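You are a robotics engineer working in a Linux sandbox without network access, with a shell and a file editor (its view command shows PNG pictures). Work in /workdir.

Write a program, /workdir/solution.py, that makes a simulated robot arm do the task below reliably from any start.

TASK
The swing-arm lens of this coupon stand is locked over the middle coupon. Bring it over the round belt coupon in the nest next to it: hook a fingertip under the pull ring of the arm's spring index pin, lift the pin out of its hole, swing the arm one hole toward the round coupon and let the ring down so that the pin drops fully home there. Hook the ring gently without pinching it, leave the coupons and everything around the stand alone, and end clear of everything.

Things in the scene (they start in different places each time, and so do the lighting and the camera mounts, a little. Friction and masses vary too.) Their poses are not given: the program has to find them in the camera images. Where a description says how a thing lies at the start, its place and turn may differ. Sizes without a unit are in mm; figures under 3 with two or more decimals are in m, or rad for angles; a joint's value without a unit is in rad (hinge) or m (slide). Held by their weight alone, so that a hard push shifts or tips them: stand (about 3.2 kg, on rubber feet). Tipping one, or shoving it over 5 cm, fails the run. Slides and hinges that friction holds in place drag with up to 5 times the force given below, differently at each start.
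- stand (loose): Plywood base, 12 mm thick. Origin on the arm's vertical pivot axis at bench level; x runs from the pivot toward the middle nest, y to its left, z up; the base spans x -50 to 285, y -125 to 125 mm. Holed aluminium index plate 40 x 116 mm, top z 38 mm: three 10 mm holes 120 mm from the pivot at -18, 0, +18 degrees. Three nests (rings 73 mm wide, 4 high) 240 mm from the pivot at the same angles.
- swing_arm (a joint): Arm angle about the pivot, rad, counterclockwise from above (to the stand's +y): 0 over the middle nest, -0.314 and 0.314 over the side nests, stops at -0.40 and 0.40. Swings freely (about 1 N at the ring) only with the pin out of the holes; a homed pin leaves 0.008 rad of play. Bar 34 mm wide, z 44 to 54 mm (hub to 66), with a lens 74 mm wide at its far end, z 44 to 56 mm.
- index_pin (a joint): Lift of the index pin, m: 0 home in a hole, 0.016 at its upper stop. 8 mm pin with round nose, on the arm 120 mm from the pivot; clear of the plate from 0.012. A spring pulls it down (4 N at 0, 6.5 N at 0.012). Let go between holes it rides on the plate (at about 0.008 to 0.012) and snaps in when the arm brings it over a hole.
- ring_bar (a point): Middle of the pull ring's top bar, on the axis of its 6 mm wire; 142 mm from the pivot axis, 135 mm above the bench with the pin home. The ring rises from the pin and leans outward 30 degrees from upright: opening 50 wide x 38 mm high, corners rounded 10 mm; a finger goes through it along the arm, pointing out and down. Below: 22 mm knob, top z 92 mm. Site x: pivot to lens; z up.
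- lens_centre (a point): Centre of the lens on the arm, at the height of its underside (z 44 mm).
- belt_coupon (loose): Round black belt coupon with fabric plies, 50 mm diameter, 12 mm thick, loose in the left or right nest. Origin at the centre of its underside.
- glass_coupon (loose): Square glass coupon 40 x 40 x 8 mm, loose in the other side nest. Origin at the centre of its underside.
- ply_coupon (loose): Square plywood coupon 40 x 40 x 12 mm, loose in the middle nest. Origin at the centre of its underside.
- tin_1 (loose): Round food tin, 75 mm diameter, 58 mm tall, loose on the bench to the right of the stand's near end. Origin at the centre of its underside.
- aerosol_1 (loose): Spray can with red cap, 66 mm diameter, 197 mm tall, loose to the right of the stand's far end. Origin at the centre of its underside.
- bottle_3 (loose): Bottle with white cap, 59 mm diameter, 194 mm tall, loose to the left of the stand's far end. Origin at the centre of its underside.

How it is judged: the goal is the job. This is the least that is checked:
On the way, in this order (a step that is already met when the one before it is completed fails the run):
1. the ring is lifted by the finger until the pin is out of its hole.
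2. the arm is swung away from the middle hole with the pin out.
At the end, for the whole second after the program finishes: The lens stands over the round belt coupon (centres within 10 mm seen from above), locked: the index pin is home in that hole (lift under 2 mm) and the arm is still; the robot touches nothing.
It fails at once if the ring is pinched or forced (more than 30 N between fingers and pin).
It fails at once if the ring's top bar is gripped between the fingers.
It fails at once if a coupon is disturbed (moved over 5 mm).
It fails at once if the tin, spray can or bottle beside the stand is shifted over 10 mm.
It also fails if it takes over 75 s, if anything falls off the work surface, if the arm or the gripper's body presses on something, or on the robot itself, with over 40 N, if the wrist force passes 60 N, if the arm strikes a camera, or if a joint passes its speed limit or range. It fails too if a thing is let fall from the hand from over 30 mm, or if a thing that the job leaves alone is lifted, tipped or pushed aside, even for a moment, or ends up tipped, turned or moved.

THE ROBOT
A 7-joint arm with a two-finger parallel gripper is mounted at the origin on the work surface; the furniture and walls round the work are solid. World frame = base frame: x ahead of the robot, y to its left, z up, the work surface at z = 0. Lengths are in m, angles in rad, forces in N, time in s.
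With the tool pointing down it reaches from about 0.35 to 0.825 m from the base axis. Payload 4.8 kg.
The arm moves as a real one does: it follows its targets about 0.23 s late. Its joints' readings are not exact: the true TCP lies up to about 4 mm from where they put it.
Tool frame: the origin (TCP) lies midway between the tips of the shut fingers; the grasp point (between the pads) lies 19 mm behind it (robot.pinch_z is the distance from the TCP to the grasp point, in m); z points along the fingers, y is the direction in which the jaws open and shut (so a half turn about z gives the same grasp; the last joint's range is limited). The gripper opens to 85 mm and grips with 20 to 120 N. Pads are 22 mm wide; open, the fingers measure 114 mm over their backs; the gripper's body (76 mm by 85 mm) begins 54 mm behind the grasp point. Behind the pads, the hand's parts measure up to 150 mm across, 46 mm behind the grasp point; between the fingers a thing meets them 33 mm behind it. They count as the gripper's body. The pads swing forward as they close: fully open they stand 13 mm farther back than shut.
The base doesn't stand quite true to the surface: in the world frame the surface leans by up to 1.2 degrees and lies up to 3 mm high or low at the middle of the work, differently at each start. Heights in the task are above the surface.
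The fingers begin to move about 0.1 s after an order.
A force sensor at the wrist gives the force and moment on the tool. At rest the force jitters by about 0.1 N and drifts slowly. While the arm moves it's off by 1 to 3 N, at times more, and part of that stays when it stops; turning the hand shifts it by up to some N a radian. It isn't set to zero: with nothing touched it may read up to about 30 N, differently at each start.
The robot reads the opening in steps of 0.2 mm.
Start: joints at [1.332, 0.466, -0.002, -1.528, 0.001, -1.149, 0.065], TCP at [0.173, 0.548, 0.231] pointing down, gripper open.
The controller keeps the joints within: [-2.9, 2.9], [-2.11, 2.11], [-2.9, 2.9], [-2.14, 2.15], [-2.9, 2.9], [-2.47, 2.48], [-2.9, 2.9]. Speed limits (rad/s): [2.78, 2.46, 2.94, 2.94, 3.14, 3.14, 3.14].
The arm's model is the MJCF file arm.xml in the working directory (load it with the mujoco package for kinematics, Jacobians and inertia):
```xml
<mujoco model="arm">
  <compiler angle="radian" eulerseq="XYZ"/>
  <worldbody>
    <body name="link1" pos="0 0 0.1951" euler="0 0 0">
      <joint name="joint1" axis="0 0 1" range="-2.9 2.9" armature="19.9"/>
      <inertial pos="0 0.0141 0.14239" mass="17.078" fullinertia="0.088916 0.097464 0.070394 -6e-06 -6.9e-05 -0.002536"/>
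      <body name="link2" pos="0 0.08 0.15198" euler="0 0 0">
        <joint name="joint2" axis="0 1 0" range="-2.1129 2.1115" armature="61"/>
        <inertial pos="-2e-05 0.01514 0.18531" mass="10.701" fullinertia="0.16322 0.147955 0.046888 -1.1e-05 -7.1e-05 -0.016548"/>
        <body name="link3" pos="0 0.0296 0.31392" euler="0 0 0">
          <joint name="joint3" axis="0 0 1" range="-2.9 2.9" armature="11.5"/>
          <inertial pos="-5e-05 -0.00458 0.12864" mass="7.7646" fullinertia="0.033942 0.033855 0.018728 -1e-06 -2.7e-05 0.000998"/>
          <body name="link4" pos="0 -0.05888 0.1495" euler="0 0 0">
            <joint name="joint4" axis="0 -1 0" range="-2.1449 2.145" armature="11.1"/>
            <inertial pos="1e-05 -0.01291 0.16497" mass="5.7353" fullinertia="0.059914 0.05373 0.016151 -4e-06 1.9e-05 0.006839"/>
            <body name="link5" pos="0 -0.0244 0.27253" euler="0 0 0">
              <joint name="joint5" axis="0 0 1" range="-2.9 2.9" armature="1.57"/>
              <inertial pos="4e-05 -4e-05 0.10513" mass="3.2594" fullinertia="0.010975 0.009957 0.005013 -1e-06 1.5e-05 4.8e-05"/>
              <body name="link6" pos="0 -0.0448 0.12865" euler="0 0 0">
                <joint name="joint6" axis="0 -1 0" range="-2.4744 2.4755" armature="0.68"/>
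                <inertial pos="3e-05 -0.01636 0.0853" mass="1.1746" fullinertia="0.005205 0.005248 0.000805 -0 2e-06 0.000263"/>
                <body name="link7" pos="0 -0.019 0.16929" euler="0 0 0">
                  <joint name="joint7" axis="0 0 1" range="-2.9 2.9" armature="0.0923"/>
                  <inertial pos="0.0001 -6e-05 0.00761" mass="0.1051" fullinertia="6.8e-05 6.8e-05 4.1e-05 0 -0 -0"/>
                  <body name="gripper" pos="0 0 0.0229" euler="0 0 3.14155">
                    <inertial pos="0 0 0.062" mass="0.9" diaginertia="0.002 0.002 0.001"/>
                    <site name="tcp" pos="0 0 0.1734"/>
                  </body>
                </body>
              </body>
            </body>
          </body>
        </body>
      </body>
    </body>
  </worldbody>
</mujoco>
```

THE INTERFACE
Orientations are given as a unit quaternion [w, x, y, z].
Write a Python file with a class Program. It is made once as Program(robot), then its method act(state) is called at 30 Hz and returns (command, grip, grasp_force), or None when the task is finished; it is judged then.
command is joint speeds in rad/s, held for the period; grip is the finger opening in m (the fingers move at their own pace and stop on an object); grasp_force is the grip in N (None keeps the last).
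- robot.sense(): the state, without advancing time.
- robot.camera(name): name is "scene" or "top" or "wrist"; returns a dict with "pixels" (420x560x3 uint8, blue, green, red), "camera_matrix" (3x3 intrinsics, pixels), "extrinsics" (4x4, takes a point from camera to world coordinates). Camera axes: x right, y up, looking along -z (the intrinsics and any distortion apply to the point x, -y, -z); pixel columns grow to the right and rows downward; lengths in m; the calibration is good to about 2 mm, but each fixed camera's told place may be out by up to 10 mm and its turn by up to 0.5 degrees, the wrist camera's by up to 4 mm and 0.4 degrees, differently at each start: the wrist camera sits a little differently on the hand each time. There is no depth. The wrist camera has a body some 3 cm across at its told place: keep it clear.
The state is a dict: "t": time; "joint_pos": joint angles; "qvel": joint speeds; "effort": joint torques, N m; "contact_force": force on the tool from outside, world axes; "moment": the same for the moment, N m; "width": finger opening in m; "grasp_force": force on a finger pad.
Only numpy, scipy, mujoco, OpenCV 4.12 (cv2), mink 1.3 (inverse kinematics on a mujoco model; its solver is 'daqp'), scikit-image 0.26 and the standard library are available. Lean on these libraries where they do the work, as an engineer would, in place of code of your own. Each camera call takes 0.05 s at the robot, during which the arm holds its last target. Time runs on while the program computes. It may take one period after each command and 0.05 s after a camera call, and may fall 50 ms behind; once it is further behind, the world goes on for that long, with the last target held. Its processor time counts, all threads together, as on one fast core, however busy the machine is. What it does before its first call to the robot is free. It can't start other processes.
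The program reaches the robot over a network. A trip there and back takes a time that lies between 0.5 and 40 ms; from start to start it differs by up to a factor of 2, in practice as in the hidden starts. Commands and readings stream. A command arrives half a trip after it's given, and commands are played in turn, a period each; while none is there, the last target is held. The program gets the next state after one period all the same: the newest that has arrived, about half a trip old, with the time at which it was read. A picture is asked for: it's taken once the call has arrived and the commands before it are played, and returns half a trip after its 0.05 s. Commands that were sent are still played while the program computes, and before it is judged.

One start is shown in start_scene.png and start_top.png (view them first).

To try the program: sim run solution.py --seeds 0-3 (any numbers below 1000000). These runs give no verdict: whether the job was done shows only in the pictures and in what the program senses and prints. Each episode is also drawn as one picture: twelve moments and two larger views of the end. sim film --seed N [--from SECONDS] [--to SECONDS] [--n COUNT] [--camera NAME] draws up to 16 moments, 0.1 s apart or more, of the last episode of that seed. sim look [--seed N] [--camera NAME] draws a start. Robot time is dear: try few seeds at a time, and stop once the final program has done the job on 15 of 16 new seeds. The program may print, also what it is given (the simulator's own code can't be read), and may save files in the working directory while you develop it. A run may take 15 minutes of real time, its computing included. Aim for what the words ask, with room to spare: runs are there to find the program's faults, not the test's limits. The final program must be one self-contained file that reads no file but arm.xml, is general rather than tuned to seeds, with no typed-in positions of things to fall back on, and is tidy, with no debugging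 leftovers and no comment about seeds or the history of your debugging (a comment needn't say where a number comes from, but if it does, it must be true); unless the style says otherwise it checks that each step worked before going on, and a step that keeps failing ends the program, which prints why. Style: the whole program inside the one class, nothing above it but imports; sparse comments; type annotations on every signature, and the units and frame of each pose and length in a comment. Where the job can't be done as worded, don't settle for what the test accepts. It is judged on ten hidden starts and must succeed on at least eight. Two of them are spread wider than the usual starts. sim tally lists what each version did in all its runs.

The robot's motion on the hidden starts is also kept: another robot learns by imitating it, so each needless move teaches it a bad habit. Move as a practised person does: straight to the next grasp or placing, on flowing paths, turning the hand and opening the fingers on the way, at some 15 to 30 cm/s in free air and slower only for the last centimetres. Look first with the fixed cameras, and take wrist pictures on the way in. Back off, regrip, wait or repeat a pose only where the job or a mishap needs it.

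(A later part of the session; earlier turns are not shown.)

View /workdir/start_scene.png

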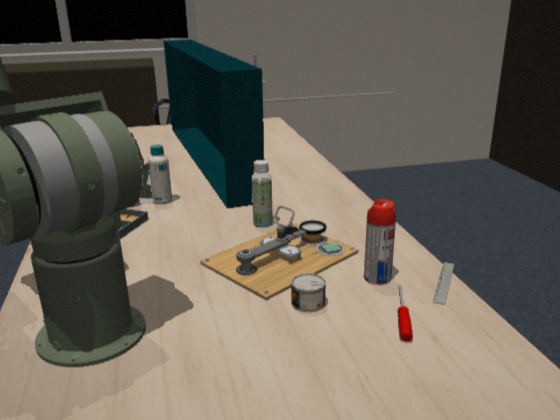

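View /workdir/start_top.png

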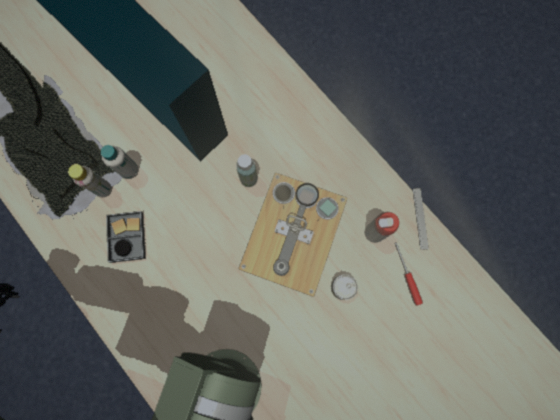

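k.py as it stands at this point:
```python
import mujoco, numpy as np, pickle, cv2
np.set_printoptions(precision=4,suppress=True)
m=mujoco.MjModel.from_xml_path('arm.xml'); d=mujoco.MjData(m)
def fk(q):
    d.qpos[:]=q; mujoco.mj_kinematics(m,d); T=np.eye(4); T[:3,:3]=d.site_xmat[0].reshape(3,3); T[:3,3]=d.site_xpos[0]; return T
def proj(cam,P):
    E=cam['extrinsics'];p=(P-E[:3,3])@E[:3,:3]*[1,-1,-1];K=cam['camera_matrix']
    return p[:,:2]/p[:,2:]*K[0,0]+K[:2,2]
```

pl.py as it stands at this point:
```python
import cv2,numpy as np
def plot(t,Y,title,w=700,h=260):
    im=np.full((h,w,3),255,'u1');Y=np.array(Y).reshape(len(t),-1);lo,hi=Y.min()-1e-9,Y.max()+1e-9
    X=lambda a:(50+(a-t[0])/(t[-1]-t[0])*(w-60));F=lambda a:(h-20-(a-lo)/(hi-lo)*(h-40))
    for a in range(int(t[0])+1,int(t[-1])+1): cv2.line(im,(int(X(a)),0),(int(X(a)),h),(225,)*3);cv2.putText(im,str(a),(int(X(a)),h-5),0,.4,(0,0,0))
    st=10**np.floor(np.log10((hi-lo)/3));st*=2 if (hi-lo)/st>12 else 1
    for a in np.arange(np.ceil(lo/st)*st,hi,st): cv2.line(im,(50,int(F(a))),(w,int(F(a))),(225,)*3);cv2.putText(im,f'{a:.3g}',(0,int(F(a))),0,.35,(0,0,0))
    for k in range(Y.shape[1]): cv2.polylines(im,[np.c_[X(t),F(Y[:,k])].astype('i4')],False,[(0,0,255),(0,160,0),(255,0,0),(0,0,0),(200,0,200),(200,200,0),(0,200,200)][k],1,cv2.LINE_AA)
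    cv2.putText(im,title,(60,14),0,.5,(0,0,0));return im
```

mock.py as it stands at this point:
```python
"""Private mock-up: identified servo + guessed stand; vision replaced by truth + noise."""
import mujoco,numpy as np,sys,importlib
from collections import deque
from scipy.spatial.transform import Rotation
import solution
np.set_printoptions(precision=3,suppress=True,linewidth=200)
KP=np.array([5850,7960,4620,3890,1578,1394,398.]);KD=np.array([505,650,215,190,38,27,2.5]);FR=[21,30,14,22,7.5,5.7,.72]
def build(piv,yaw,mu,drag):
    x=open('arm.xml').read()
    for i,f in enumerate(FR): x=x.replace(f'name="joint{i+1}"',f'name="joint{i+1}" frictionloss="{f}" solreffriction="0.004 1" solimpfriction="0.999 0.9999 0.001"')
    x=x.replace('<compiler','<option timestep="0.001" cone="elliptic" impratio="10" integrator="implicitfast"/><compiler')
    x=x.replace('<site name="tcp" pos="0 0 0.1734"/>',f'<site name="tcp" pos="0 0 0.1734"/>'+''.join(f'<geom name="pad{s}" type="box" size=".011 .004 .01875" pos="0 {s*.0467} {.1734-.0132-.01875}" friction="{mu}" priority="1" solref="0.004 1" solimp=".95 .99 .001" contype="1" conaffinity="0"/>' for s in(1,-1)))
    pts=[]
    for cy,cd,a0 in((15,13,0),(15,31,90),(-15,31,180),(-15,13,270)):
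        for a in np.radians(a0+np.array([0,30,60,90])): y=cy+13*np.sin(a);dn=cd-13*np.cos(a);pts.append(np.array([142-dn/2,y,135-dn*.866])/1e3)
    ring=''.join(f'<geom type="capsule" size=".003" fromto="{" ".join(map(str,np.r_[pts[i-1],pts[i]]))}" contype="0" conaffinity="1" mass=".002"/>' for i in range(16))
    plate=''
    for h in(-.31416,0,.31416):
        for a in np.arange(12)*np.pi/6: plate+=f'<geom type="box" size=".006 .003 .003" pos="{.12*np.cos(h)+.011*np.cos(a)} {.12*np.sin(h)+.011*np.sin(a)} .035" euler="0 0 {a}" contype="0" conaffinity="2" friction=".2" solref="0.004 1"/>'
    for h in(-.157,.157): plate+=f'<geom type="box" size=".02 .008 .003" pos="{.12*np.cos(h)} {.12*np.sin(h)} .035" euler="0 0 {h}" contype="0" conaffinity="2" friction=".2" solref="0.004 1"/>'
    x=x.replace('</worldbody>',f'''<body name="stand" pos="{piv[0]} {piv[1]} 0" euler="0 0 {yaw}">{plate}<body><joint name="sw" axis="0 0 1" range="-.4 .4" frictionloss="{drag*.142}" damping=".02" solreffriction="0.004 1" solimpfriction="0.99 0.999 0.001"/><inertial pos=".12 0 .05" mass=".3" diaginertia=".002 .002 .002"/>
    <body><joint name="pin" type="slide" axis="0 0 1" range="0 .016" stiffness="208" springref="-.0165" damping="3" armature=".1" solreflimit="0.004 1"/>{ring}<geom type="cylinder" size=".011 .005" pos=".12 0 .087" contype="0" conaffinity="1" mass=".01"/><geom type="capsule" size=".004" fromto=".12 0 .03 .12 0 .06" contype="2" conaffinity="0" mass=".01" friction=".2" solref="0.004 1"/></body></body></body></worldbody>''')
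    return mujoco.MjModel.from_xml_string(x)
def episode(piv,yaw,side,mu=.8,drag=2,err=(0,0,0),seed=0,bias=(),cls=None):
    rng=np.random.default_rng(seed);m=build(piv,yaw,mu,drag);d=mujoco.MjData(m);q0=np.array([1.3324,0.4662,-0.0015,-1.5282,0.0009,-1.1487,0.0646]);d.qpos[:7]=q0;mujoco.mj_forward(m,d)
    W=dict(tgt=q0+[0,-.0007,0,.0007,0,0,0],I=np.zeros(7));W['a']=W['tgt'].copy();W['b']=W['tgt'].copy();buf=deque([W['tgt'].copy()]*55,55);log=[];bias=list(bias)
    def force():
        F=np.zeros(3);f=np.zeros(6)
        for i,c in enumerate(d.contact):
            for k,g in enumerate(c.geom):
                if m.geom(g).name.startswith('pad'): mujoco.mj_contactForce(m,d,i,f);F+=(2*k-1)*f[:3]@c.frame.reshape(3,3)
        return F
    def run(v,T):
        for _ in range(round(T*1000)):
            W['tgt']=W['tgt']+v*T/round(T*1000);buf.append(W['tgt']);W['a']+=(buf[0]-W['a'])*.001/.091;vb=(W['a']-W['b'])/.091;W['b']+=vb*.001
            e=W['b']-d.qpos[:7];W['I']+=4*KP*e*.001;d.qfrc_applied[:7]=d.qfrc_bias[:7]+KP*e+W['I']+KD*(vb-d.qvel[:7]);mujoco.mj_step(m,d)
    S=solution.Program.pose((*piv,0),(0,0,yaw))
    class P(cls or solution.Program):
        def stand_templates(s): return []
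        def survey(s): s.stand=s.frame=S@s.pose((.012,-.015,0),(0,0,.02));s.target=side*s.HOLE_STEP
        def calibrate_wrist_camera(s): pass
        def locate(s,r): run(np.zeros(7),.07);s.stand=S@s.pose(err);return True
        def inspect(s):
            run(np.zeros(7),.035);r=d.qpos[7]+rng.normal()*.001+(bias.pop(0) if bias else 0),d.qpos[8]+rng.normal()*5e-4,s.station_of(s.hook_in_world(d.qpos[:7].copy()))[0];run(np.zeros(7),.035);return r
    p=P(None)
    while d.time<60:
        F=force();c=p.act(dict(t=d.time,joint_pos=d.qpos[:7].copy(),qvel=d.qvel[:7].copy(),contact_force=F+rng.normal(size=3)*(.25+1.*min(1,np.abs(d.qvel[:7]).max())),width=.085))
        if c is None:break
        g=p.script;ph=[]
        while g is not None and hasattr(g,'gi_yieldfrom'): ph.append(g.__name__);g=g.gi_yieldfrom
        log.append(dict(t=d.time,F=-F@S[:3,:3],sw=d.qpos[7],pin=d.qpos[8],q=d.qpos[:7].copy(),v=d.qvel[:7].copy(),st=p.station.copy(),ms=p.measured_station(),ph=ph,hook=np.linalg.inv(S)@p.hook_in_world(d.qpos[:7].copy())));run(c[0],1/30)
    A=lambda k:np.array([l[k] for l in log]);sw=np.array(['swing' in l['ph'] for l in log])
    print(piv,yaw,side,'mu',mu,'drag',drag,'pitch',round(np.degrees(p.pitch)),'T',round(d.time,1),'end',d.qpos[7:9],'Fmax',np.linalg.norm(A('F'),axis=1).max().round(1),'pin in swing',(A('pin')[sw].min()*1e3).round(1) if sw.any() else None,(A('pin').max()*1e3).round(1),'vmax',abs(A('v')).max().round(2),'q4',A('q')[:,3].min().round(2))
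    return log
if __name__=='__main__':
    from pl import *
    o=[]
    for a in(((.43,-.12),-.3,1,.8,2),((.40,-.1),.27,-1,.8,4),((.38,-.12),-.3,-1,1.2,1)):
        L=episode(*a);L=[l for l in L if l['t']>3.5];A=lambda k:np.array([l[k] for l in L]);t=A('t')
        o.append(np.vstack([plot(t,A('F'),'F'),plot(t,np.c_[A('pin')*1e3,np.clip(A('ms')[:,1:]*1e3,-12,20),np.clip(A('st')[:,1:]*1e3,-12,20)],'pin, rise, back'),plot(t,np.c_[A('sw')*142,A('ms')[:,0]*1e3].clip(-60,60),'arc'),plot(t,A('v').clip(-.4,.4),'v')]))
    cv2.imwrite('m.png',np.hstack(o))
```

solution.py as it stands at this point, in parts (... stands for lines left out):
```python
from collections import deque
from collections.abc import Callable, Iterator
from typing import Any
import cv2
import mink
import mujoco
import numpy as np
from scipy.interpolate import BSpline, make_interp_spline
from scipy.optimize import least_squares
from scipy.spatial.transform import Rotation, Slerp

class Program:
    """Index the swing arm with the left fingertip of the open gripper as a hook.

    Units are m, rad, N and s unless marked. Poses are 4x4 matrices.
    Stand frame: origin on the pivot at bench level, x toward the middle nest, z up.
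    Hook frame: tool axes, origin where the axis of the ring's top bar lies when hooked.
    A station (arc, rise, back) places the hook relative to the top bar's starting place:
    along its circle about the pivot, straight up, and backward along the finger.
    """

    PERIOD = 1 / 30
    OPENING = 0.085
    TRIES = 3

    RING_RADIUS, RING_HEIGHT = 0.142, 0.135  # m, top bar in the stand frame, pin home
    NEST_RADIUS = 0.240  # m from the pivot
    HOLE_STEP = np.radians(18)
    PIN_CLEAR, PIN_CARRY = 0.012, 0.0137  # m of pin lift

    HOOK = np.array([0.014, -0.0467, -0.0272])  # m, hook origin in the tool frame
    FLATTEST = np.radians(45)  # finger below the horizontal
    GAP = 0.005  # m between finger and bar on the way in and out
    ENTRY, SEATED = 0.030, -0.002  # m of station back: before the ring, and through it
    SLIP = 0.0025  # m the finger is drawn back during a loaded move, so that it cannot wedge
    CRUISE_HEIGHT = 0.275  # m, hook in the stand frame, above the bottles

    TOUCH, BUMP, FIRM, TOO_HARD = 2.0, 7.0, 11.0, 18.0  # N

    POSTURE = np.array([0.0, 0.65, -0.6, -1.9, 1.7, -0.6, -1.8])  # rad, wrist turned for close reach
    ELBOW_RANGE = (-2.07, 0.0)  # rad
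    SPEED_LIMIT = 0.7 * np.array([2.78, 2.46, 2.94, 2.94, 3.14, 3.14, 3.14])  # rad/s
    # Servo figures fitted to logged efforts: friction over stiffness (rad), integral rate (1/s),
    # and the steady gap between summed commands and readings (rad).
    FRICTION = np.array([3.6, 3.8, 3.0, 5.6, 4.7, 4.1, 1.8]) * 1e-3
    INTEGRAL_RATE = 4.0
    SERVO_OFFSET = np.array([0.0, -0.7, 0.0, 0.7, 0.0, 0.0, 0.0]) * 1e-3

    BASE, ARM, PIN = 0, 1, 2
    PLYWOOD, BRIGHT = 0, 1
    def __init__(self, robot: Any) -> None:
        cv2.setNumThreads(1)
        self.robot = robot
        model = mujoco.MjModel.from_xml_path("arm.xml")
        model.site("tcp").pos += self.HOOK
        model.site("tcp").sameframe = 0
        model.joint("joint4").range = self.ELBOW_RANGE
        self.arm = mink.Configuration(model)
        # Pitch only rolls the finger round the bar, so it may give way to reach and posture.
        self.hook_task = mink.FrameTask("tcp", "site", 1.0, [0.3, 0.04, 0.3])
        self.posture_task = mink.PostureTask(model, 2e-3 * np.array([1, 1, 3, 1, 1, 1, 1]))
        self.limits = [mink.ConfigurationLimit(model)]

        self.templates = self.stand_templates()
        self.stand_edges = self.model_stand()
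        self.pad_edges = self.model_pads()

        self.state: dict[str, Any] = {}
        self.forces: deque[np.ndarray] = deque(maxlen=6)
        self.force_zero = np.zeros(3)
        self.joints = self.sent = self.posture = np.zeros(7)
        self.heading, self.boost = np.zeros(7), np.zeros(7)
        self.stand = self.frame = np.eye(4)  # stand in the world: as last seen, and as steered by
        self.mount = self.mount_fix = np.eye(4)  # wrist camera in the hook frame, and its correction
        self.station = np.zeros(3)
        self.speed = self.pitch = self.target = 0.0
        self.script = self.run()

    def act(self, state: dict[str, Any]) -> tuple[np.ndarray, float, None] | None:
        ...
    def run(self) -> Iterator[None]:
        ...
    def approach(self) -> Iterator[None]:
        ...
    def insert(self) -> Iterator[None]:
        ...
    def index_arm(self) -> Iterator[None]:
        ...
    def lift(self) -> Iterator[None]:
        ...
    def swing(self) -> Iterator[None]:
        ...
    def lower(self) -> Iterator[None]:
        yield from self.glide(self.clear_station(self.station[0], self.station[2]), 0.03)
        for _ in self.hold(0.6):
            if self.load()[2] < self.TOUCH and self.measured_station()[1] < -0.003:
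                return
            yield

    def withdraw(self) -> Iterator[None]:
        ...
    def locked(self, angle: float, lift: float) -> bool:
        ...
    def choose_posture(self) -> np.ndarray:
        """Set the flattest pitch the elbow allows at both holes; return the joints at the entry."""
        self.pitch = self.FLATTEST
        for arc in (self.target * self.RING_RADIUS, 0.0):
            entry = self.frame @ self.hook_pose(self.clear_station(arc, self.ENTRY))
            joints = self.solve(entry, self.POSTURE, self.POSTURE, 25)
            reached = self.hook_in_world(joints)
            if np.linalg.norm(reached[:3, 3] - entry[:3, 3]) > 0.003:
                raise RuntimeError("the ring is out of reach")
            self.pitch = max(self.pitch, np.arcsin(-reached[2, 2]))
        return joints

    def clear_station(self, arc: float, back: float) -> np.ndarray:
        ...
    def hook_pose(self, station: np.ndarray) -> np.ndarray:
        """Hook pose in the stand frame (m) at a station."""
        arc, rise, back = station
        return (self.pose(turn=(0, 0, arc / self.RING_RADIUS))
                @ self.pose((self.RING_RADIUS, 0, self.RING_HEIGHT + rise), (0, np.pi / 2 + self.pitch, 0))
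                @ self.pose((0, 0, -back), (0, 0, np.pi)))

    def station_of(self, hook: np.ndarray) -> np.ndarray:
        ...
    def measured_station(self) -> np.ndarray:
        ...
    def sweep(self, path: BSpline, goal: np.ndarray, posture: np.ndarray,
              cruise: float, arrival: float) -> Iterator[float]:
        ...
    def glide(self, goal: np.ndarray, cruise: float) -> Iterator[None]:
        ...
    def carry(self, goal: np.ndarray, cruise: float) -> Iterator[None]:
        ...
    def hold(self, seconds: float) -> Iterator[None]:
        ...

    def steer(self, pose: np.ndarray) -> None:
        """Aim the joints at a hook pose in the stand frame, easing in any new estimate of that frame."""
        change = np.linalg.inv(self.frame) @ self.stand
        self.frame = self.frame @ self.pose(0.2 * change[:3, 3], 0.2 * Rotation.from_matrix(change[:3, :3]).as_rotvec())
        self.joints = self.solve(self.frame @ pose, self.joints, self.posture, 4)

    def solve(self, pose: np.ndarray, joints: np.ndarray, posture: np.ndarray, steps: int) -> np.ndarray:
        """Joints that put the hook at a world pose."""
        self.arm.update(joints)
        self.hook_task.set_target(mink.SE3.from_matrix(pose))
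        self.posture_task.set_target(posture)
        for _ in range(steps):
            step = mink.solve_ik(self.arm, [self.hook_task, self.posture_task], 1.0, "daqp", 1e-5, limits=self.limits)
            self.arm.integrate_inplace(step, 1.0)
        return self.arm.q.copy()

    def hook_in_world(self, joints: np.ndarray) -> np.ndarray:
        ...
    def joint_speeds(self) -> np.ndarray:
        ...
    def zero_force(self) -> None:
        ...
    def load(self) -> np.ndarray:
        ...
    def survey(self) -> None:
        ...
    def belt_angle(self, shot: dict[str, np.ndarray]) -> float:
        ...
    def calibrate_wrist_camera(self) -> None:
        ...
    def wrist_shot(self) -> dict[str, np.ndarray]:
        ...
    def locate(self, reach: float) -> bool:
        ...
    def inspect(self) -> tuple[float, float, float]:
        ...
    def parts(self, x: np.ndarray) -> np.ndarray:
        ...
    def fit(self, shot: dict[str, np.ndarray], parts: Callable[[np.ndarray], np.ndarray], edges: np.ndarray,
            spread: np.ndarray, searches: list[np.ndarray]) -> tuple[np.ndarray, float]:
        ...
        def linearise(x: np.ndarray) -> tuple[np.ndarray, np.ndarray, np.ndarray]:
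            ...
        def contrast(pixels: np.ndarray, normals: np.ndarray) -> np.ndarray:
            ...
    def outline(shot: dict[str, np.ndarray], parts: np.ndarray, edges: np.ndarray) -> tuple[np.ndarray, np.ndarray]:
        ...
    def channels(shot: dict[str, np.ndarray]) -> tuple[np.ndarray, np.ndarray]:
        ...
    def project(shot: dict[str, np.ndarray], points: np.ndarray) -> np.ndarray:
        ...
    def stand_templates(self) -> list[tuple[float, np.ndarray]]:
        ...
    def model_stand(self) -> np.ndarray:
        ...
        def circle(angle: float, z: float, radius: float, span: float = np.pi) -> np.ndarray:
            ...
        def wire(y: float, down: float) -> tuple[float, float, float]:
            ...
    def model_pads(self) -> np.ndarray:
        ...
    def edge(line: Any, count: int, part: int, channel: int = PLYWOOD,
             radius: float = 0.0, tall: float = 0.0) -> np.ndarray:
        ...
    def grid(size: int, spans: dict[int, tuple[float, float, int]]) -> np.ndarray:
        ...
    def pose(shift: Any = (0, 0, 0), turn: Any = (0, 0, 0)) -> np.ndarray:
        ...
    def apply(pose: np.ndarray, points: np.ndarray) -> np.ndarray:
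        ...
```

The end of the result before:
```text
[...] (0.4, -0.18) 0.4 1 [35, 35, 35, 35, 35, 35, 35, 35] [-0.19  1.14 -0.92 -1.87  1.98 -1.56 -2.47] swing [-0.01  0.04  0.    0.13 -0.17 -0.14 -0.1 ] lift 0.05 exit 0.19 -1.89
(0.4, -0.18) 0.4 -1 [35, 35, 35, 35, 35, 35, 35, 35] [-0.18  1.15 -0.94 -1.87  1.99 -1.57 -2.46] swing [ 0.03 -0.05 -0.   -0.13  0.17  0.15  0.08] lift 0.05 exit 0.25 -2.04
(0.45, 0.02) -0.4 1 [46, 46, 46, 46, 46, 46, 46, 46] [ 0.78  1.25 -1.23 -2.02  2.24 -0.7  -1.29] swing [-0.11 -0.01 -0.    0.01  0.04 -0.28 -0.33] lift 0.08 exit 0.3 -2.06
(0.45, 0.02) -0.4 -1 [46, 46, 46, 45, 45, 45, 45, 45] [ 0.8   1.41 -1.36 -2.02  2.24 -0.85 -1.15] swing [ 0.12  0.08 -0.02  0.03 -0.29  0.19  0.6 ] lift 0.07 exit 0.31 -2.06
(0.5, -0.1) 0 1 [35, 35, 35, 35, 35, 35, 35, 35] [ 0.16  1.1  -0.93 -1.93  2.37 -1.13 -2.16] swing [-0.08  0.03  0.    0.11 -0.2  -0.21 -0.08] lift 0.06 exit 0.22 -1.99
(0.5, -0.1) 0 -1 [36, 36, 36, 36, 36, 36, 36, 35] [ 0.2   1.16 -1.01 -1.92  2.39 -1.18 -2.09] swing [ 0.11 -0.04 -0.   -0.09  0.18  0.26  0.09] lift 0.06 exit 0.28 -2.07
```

```bash
cd /workdir; python - <<'E'
s=open('solution.py').read()
def rep(a,b):
    global s
    assert s.count(a)==1,a
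    s=s.replace(a,b)
rep("np.radians(45)  # finger","np.radians(42)  # finger")
rep("ENTRY, SEATED = 0.030, -0.002","ENTRY, SEATED = 0.027, -0.005")
rep("SLIP = 0.0025","SLIP = 0.0035")
rep("[0.0, 0.65, -0.6, -1.9, 1.7, -0.6, -1.8]","[0.1, 0.85, -0.75, -1.95, 2.0, -0.8, -2.0]")
rep("    ELBOW_RANGE = (-2.07, 0.0)  # rad\n","    ELBOW_PLANNED, ELBOW_ALLOWED = -2.05, -2.10  # rad, tightest fold\n")
rep('''        model.joint("joint4").range = self.ELBOW_RANGE
''','')
rep("np.array([1, 1, 3, 1, 1, 1, 1])","np.array([1, 1, 6, 1, 1, 1, 1])")
rep('''        self.limits = [mink.ConfigurationLimit(model)]
''','''        self.limits = {}
        for fold in (self.ELBOW_PLANNED, self.ELBOW_ALLOWED):
            model.joint("joint4").range[0] = fold
            self.limits[fold] = [mink.ConfigurationLimit(model)]
''')
rep('''        self.pitch = self.FLATTEST
''','''        self.pitch, joints = self.FLATTEST, self.POSTURE
''')
rep("self.solve(entry, self.POSTURE, self.POSTURE, 25)","self.solve(entry, joints, joints, self.ELBOW_PLANNED, 25)")
rep("self.posture, 4)","self.posture, self.ELBOW_ALLOWED, 4)")
rep("posture: np.ndarray, steps: int)","posture: np.ndarray, fold: float, steps: int)")
rep('''1.0, "daqp", 1e-5, limits=self.limits)''','''1.0, "daqp", 1e-5,
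                                 limits=self.limits[fold])''')
rep("self.clear_station(self.station[0], self.station[2]), 0.03)","self.clear_station(self.station[0], self.station[2] + self.SLIP), 0.025)")
open('solution.py','w').write(s)
E
python mock.py
cat > devtail.py <<'E'

import pickle as _pk, time as _t
_Base=Program
class _Robot:
    def __init__(s,r,o): s.r=r;s.o=o
    def camera(s,n):
        c=s.r.camera(n);s.o.shots.append((n,s.o.state['t'],c));return c
class Program(_Base):
    def __init__(s,r):
        s.shots=[];s.log=[];s.fits=[];super().__init__(_Robot(r,s))
    def fit(s,shot,parts,edges,*a):
        t=_t.process_time();x,sup=super().fit(shot,parts,edges,*a)
        s.fits.append(dict(t=s.state['t'],shot=shot,parts=parts(x),x=x,sup=sup,n=len(edges),cpu=_t.process_time()-t));return x,sup
    def inspect(s):
        r=super().inspect();print('inspect t=%.2f angle-target %.4f lift %.1f slip %.1f sup %.2f'%(s.state['t'],r[0]-s.target,r[1]*1e3,(r[2]-r[0]*.142)*1e3,s.fits[-1]['sup']));return r
    def act(s,st):
        c=super().act(st);g=s.script;ph=[]
        while g is not None and hasattr(g,'gi_yieldfrom'): ph.append(g.__name__);g=g.gi_yieldfrom
        s.log.append(dict(t=st['t'],s=st,F=s.load(),st=s.station.copy(),ms=s.measured_station(),ph=ph,q=s.joints.copy(),hook=s.hook_in_world(st['joint_pos'])))
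        if c is None:
            n='data/r%d.pkl'%(int(_t.time()*100)%10**9);print(n,'pitch %.0f'%np.degrees(s.pitch),'target %.2f'%s.target,'touch %.1f'%(getattr(s,'touch',np.nan)*1e3),'pad',(s.fits[0]['x']*1e3).round(1),'sup',[round(float(f['sup']),2) for f in s.fits])
            _pk.dump(dict(log=s.log,shots=s.shots,fits=s.fits,touch=getattr(s,'touch',0),stand=s.stand,pitch=s.pitch,target=s.target),open(n,'wb'))
        return c
E
cat > show.py <<'E'
from k import *;from pl import *
import sys,glob
from solution import Program
p=Program(None);o=[];ims=[]
fs=sys.argv[1:] if len(sys.argv)>2 or not sys.argv[1].isdigit() else sorted(glob.glob('data/r*.pkl'))[-int(sys.argv[1]):]
for f in fs:
    D=pickle.load(open(f,'rb'));L=D['log'];t0=next(l['t'] for l in L if 'insert' in l['ph']);L=[l for l in L if l['t']>t0];A=lambda k:np.array([l[k] for l in L]);t=A('t')
    o.append(np.vstack([plot(t,A('F'),'F '+f),plot(t,np.c_[np.clip(A('ms')[:,1:]*1e3,-12,20),np.clip(A('st')[:,1:]*1e3,-12,20),t*0+D['touch']*1e3+12,t*0+D['touch']*1e3+16],'rise, back',h=360),plot(t,np.c_[A('st')[:,0]*1e3,A('ms')[:,0]*1e3].clip(-60,60),'arc'),plot(t,np.array([l['s']['qvel'] for l in L]).clip(-.4,.4),'v')]))
    row=[]
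    for F in D['fits'][2:6]:
        im=cv2.resize(F['shot']['pixels'][90:380,40:380],None,fx=1.7,fy=1.7,interpolation=cv2.INTER_CUBIC)
        for u in p.project(F['shot'],p.outline(F['shot'],F['parts'],p.stand_edges)[0]): cv2.circle(im,tuple(((u-[40,90]+.5)*1.7).astype(int)),1,(0,0,255),-1)
        row.append(im)
    ims.append(np.hstack((row+[row[0]*0]*4)[:4]))
cv2.imwrite('m.png',np.hstack(o));cv2.imwrite('n.png',np.vstack(ims))
E
```

View /workdir/m.png

```text
Done: the lens is locked over the belt coupon.
(0.43, -0.12) -0.3 1 mu 0.8 drag 2 pitch 45 T 10.5 end [ 0.313 -0.   ] Fmax 16.8 pin in swing 12.3 14.8 vmax 2.04 q4 -2.09
Done: the lens is locked over the belt coupon.
(0.4, -0.1) 0.27 -1 mu 0.8 drag 4 pitch 46 T 10.2 end [-0.31 -0.  ] Fmax 17.1 pin in swing 11.9 14.6 vmax 1.69 q4 -2.1
Stopped: the ring resists
(0.38, -0.12) -0.3 -1 mu 1.2 drag 1 pitch 55 T 8.9 end [-0.008 -0.   ] Fmax 29.2 pin in swing 12.5 14.3 vmax 1.61 q4 -2.04
```

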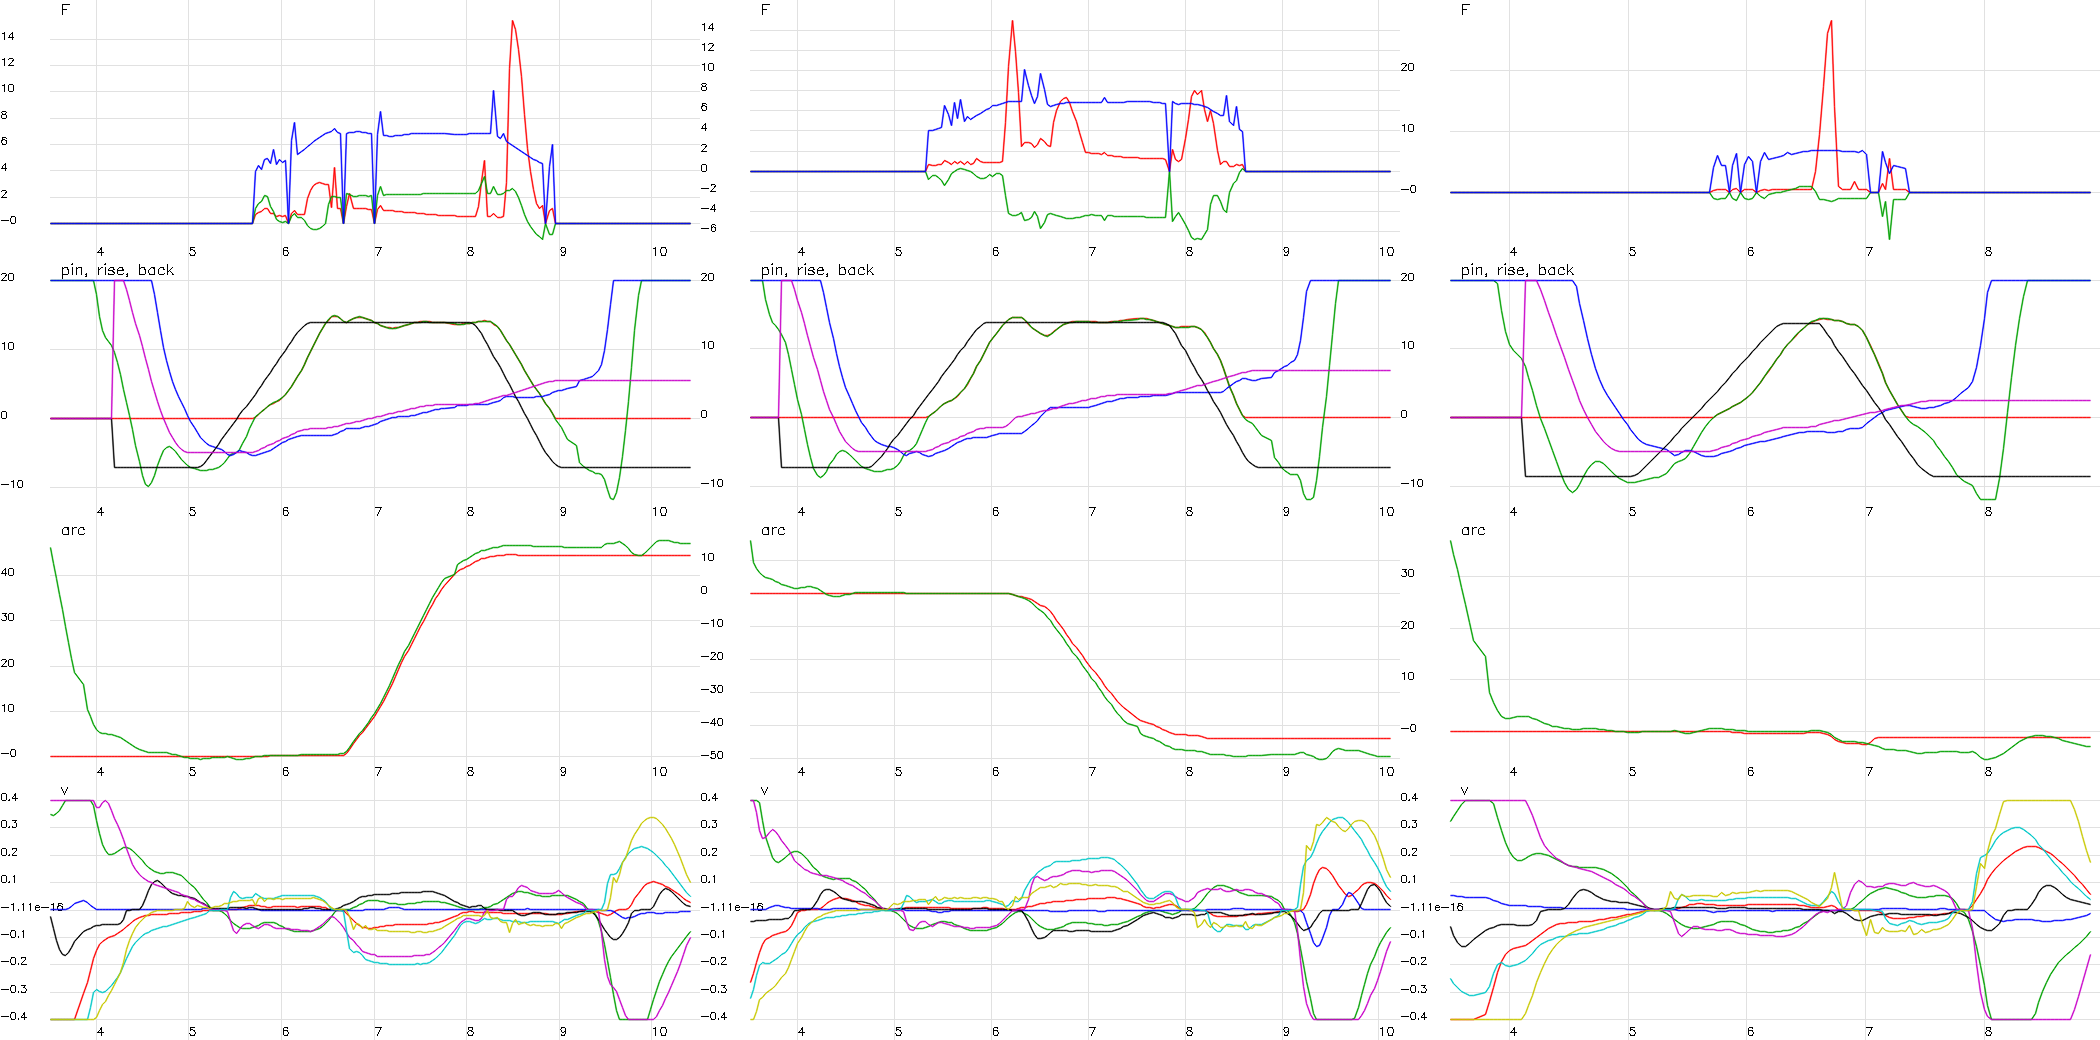

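```bash
cd /workdir; cat solution.py devtail.py > dev.py; sim run dev.py --seeds 0-1; python show.py 2
```

View /workdir/m.png

View /workdir/n.png

```text
seed 0: ran (12.24 s, 0.07 s of it while the program computed)
  peaks (forces smoothed over 0.04 s; joint_speed as a share of its limit): {'wrist_N': 9.07, 'joint_speed': 0.54}
  printed:
    inspect t=8.12 angle-target 0.0475 lift 15.2 slip -3.2 sup 0.68
    inspect t=9.52 angle-target 0.0043 lift 1.3 slip -4.1 sup 0.61
    inspect t=10.88 angle-target 0.0033 lift 0.8 slip -4.0 sup 0.79
    Done: the lens is locked over the belt coupon.
    data/r921865358.pkl pitch 50 target -0.31 touch 1.1 pad [-2.3  1.8 -2.2] sup [1.0, 0.89, 0.81, 0.68, 0.61, 0.79]
seed 1: ran (11.48 s)
  peaks (forces smoothed over 0.04 s; joint_speed as a share of its limit): {'wrist_N': 8.06, 'joint_speed': 0.66}
  printed:
    inspect t=7.58 angle-target -0.0313 lift 15.2 slip 0.5 sup 0.66
    inspect t=8.78 angle-target -0.0017 lift 1.4 slip 0.8 sup 0.67
    inspect t=10.12 angle-target -0.0022 lift 0.9 slip 1.2 sup 0.77
    Done: the lens is locked over the belt coupon.
    data/r921865189.pkl pitch 44 target 0.31 touch 0.8 pad [-1.6 -2.1 -1.6] sup [0.95, 0.76, 0.82, 0.66, 0.67, 0.77]
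seed 0 drawn, picture: /workdir/pics/film_7_0.png
seed 1 drawn, picture: /workdir/pics/film_7_1.png
2 run
```

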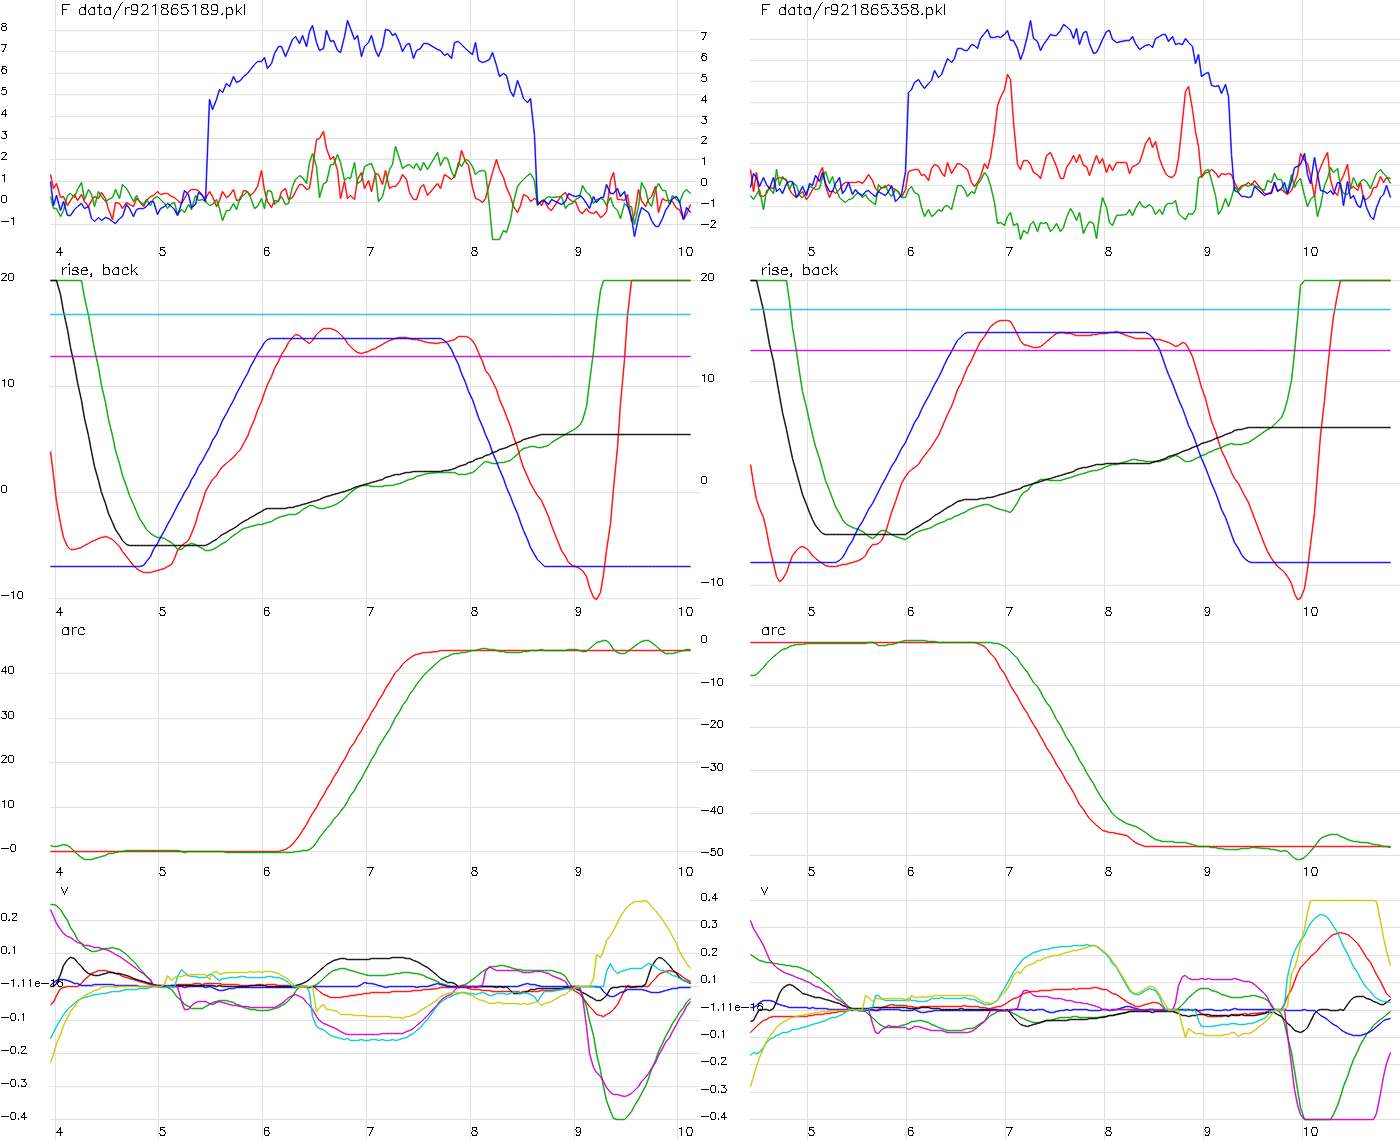

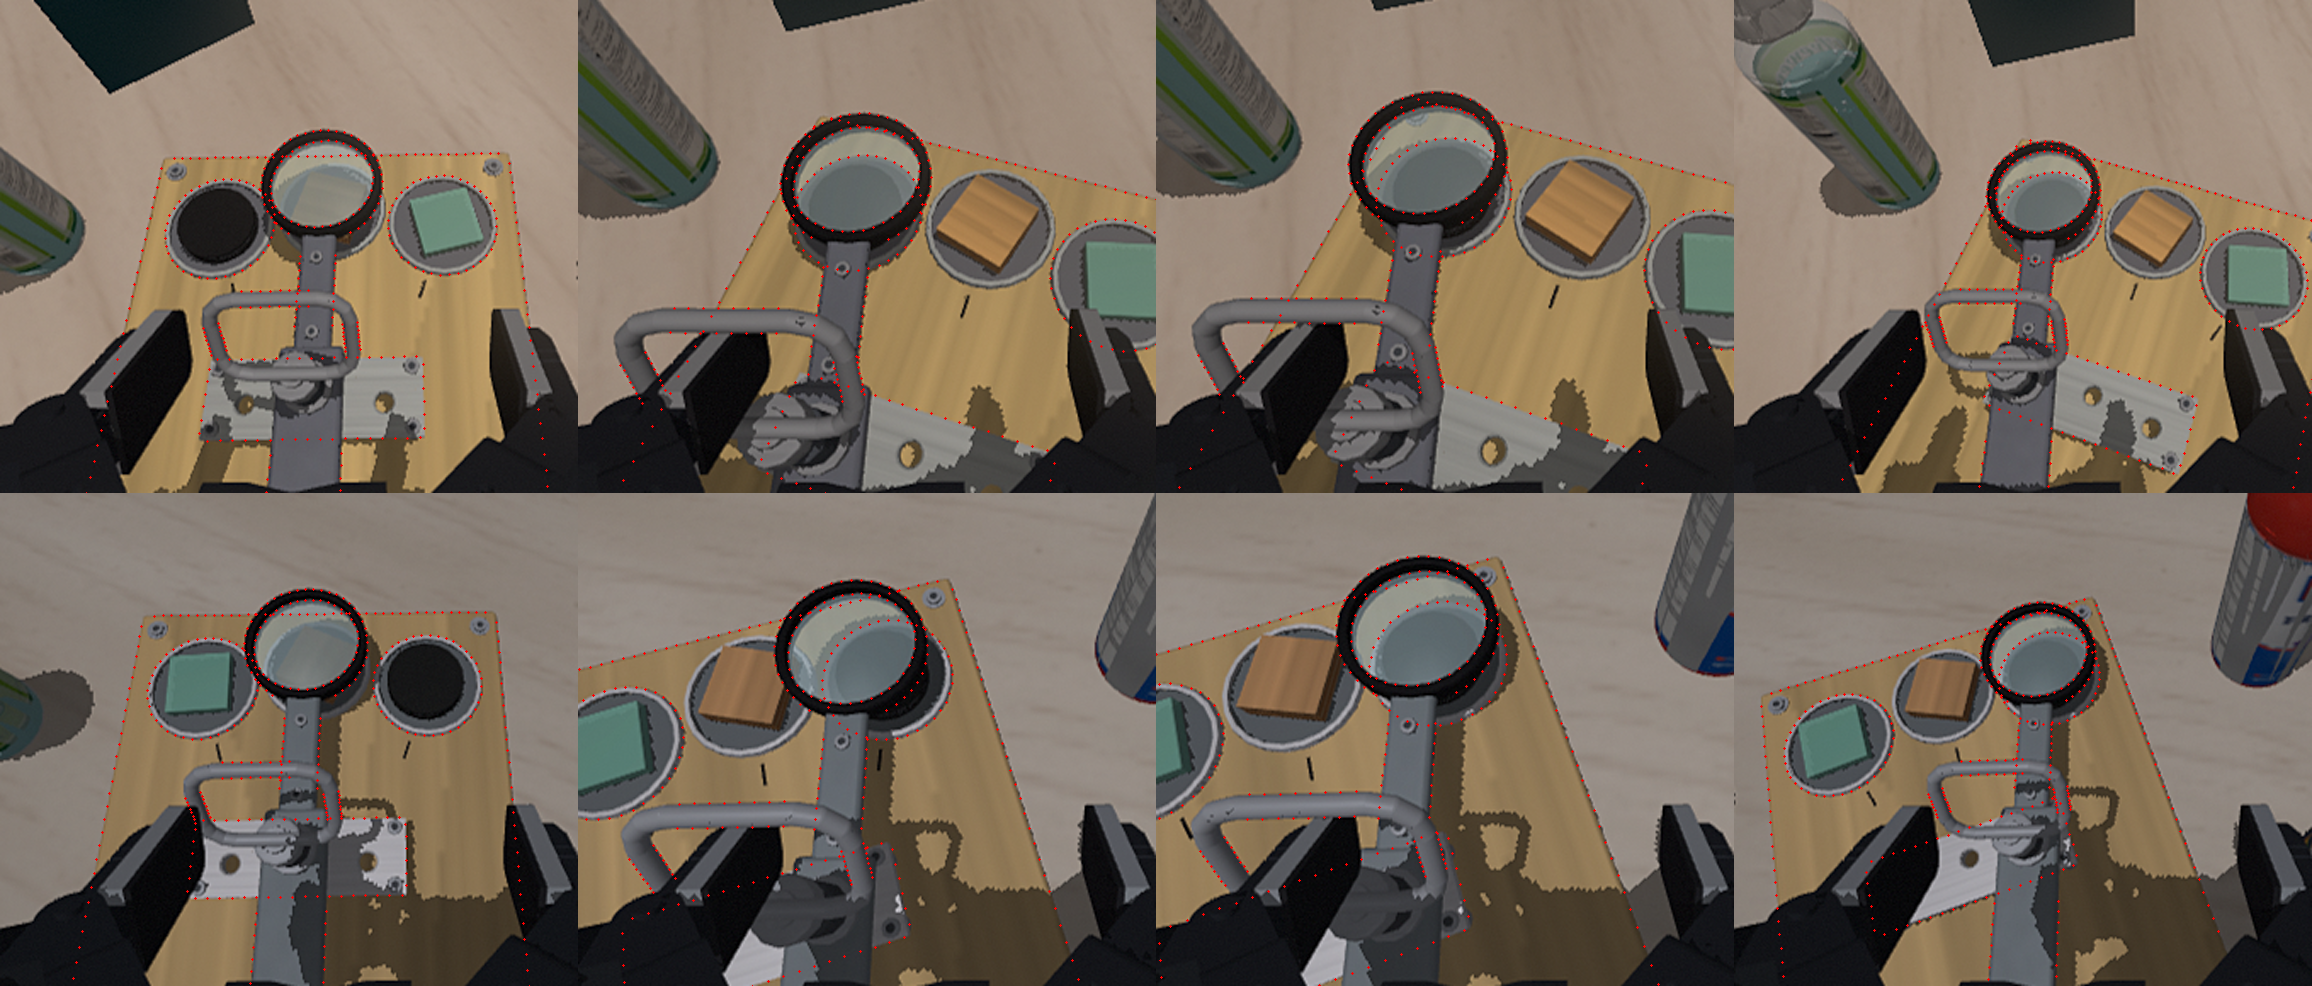

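```bash
cd /workdir; cat > fl.py <<'E'
from k import *;from pl import *
import glob,sys
from scipy.spatial.transform import Rotation as Ro
o=[]
for f in sorted(glob.glob('data/r*.pkl'))[-int(sys.argv[1]):]:
    D=pickle.load(open(f,'rb'));L=D['log'];t=np.array([l['t'] for l in L]);H=np.array([np.linalg.inv(D['stand'])@l['hook'] for l in L])
    v=np.linalg.norm(np.gradient(H[:,:3,3],t,axis=0),axis=1);r=Ro.from_matrix(H[:,:3,:3]);rv=np.degrees((r*r[0].inv()).as_rotvec())
    o.append(np.vstack([plot(t,v,'speed'),plot(t,H[:,:3,3],'xyz'),plot(t,rv,'rot'),plot(t,np.array([l['s']['qvel'] for l in L]),'qv'),plot(t,np.array([l['s']['joint_pos'] for l in L]),'q')]))
cv2.imwrite('m.png',np.hstack(o))
E
python fl.py 2
```

View /workdir/m.png

View /workdir/pics/film_7_0.png

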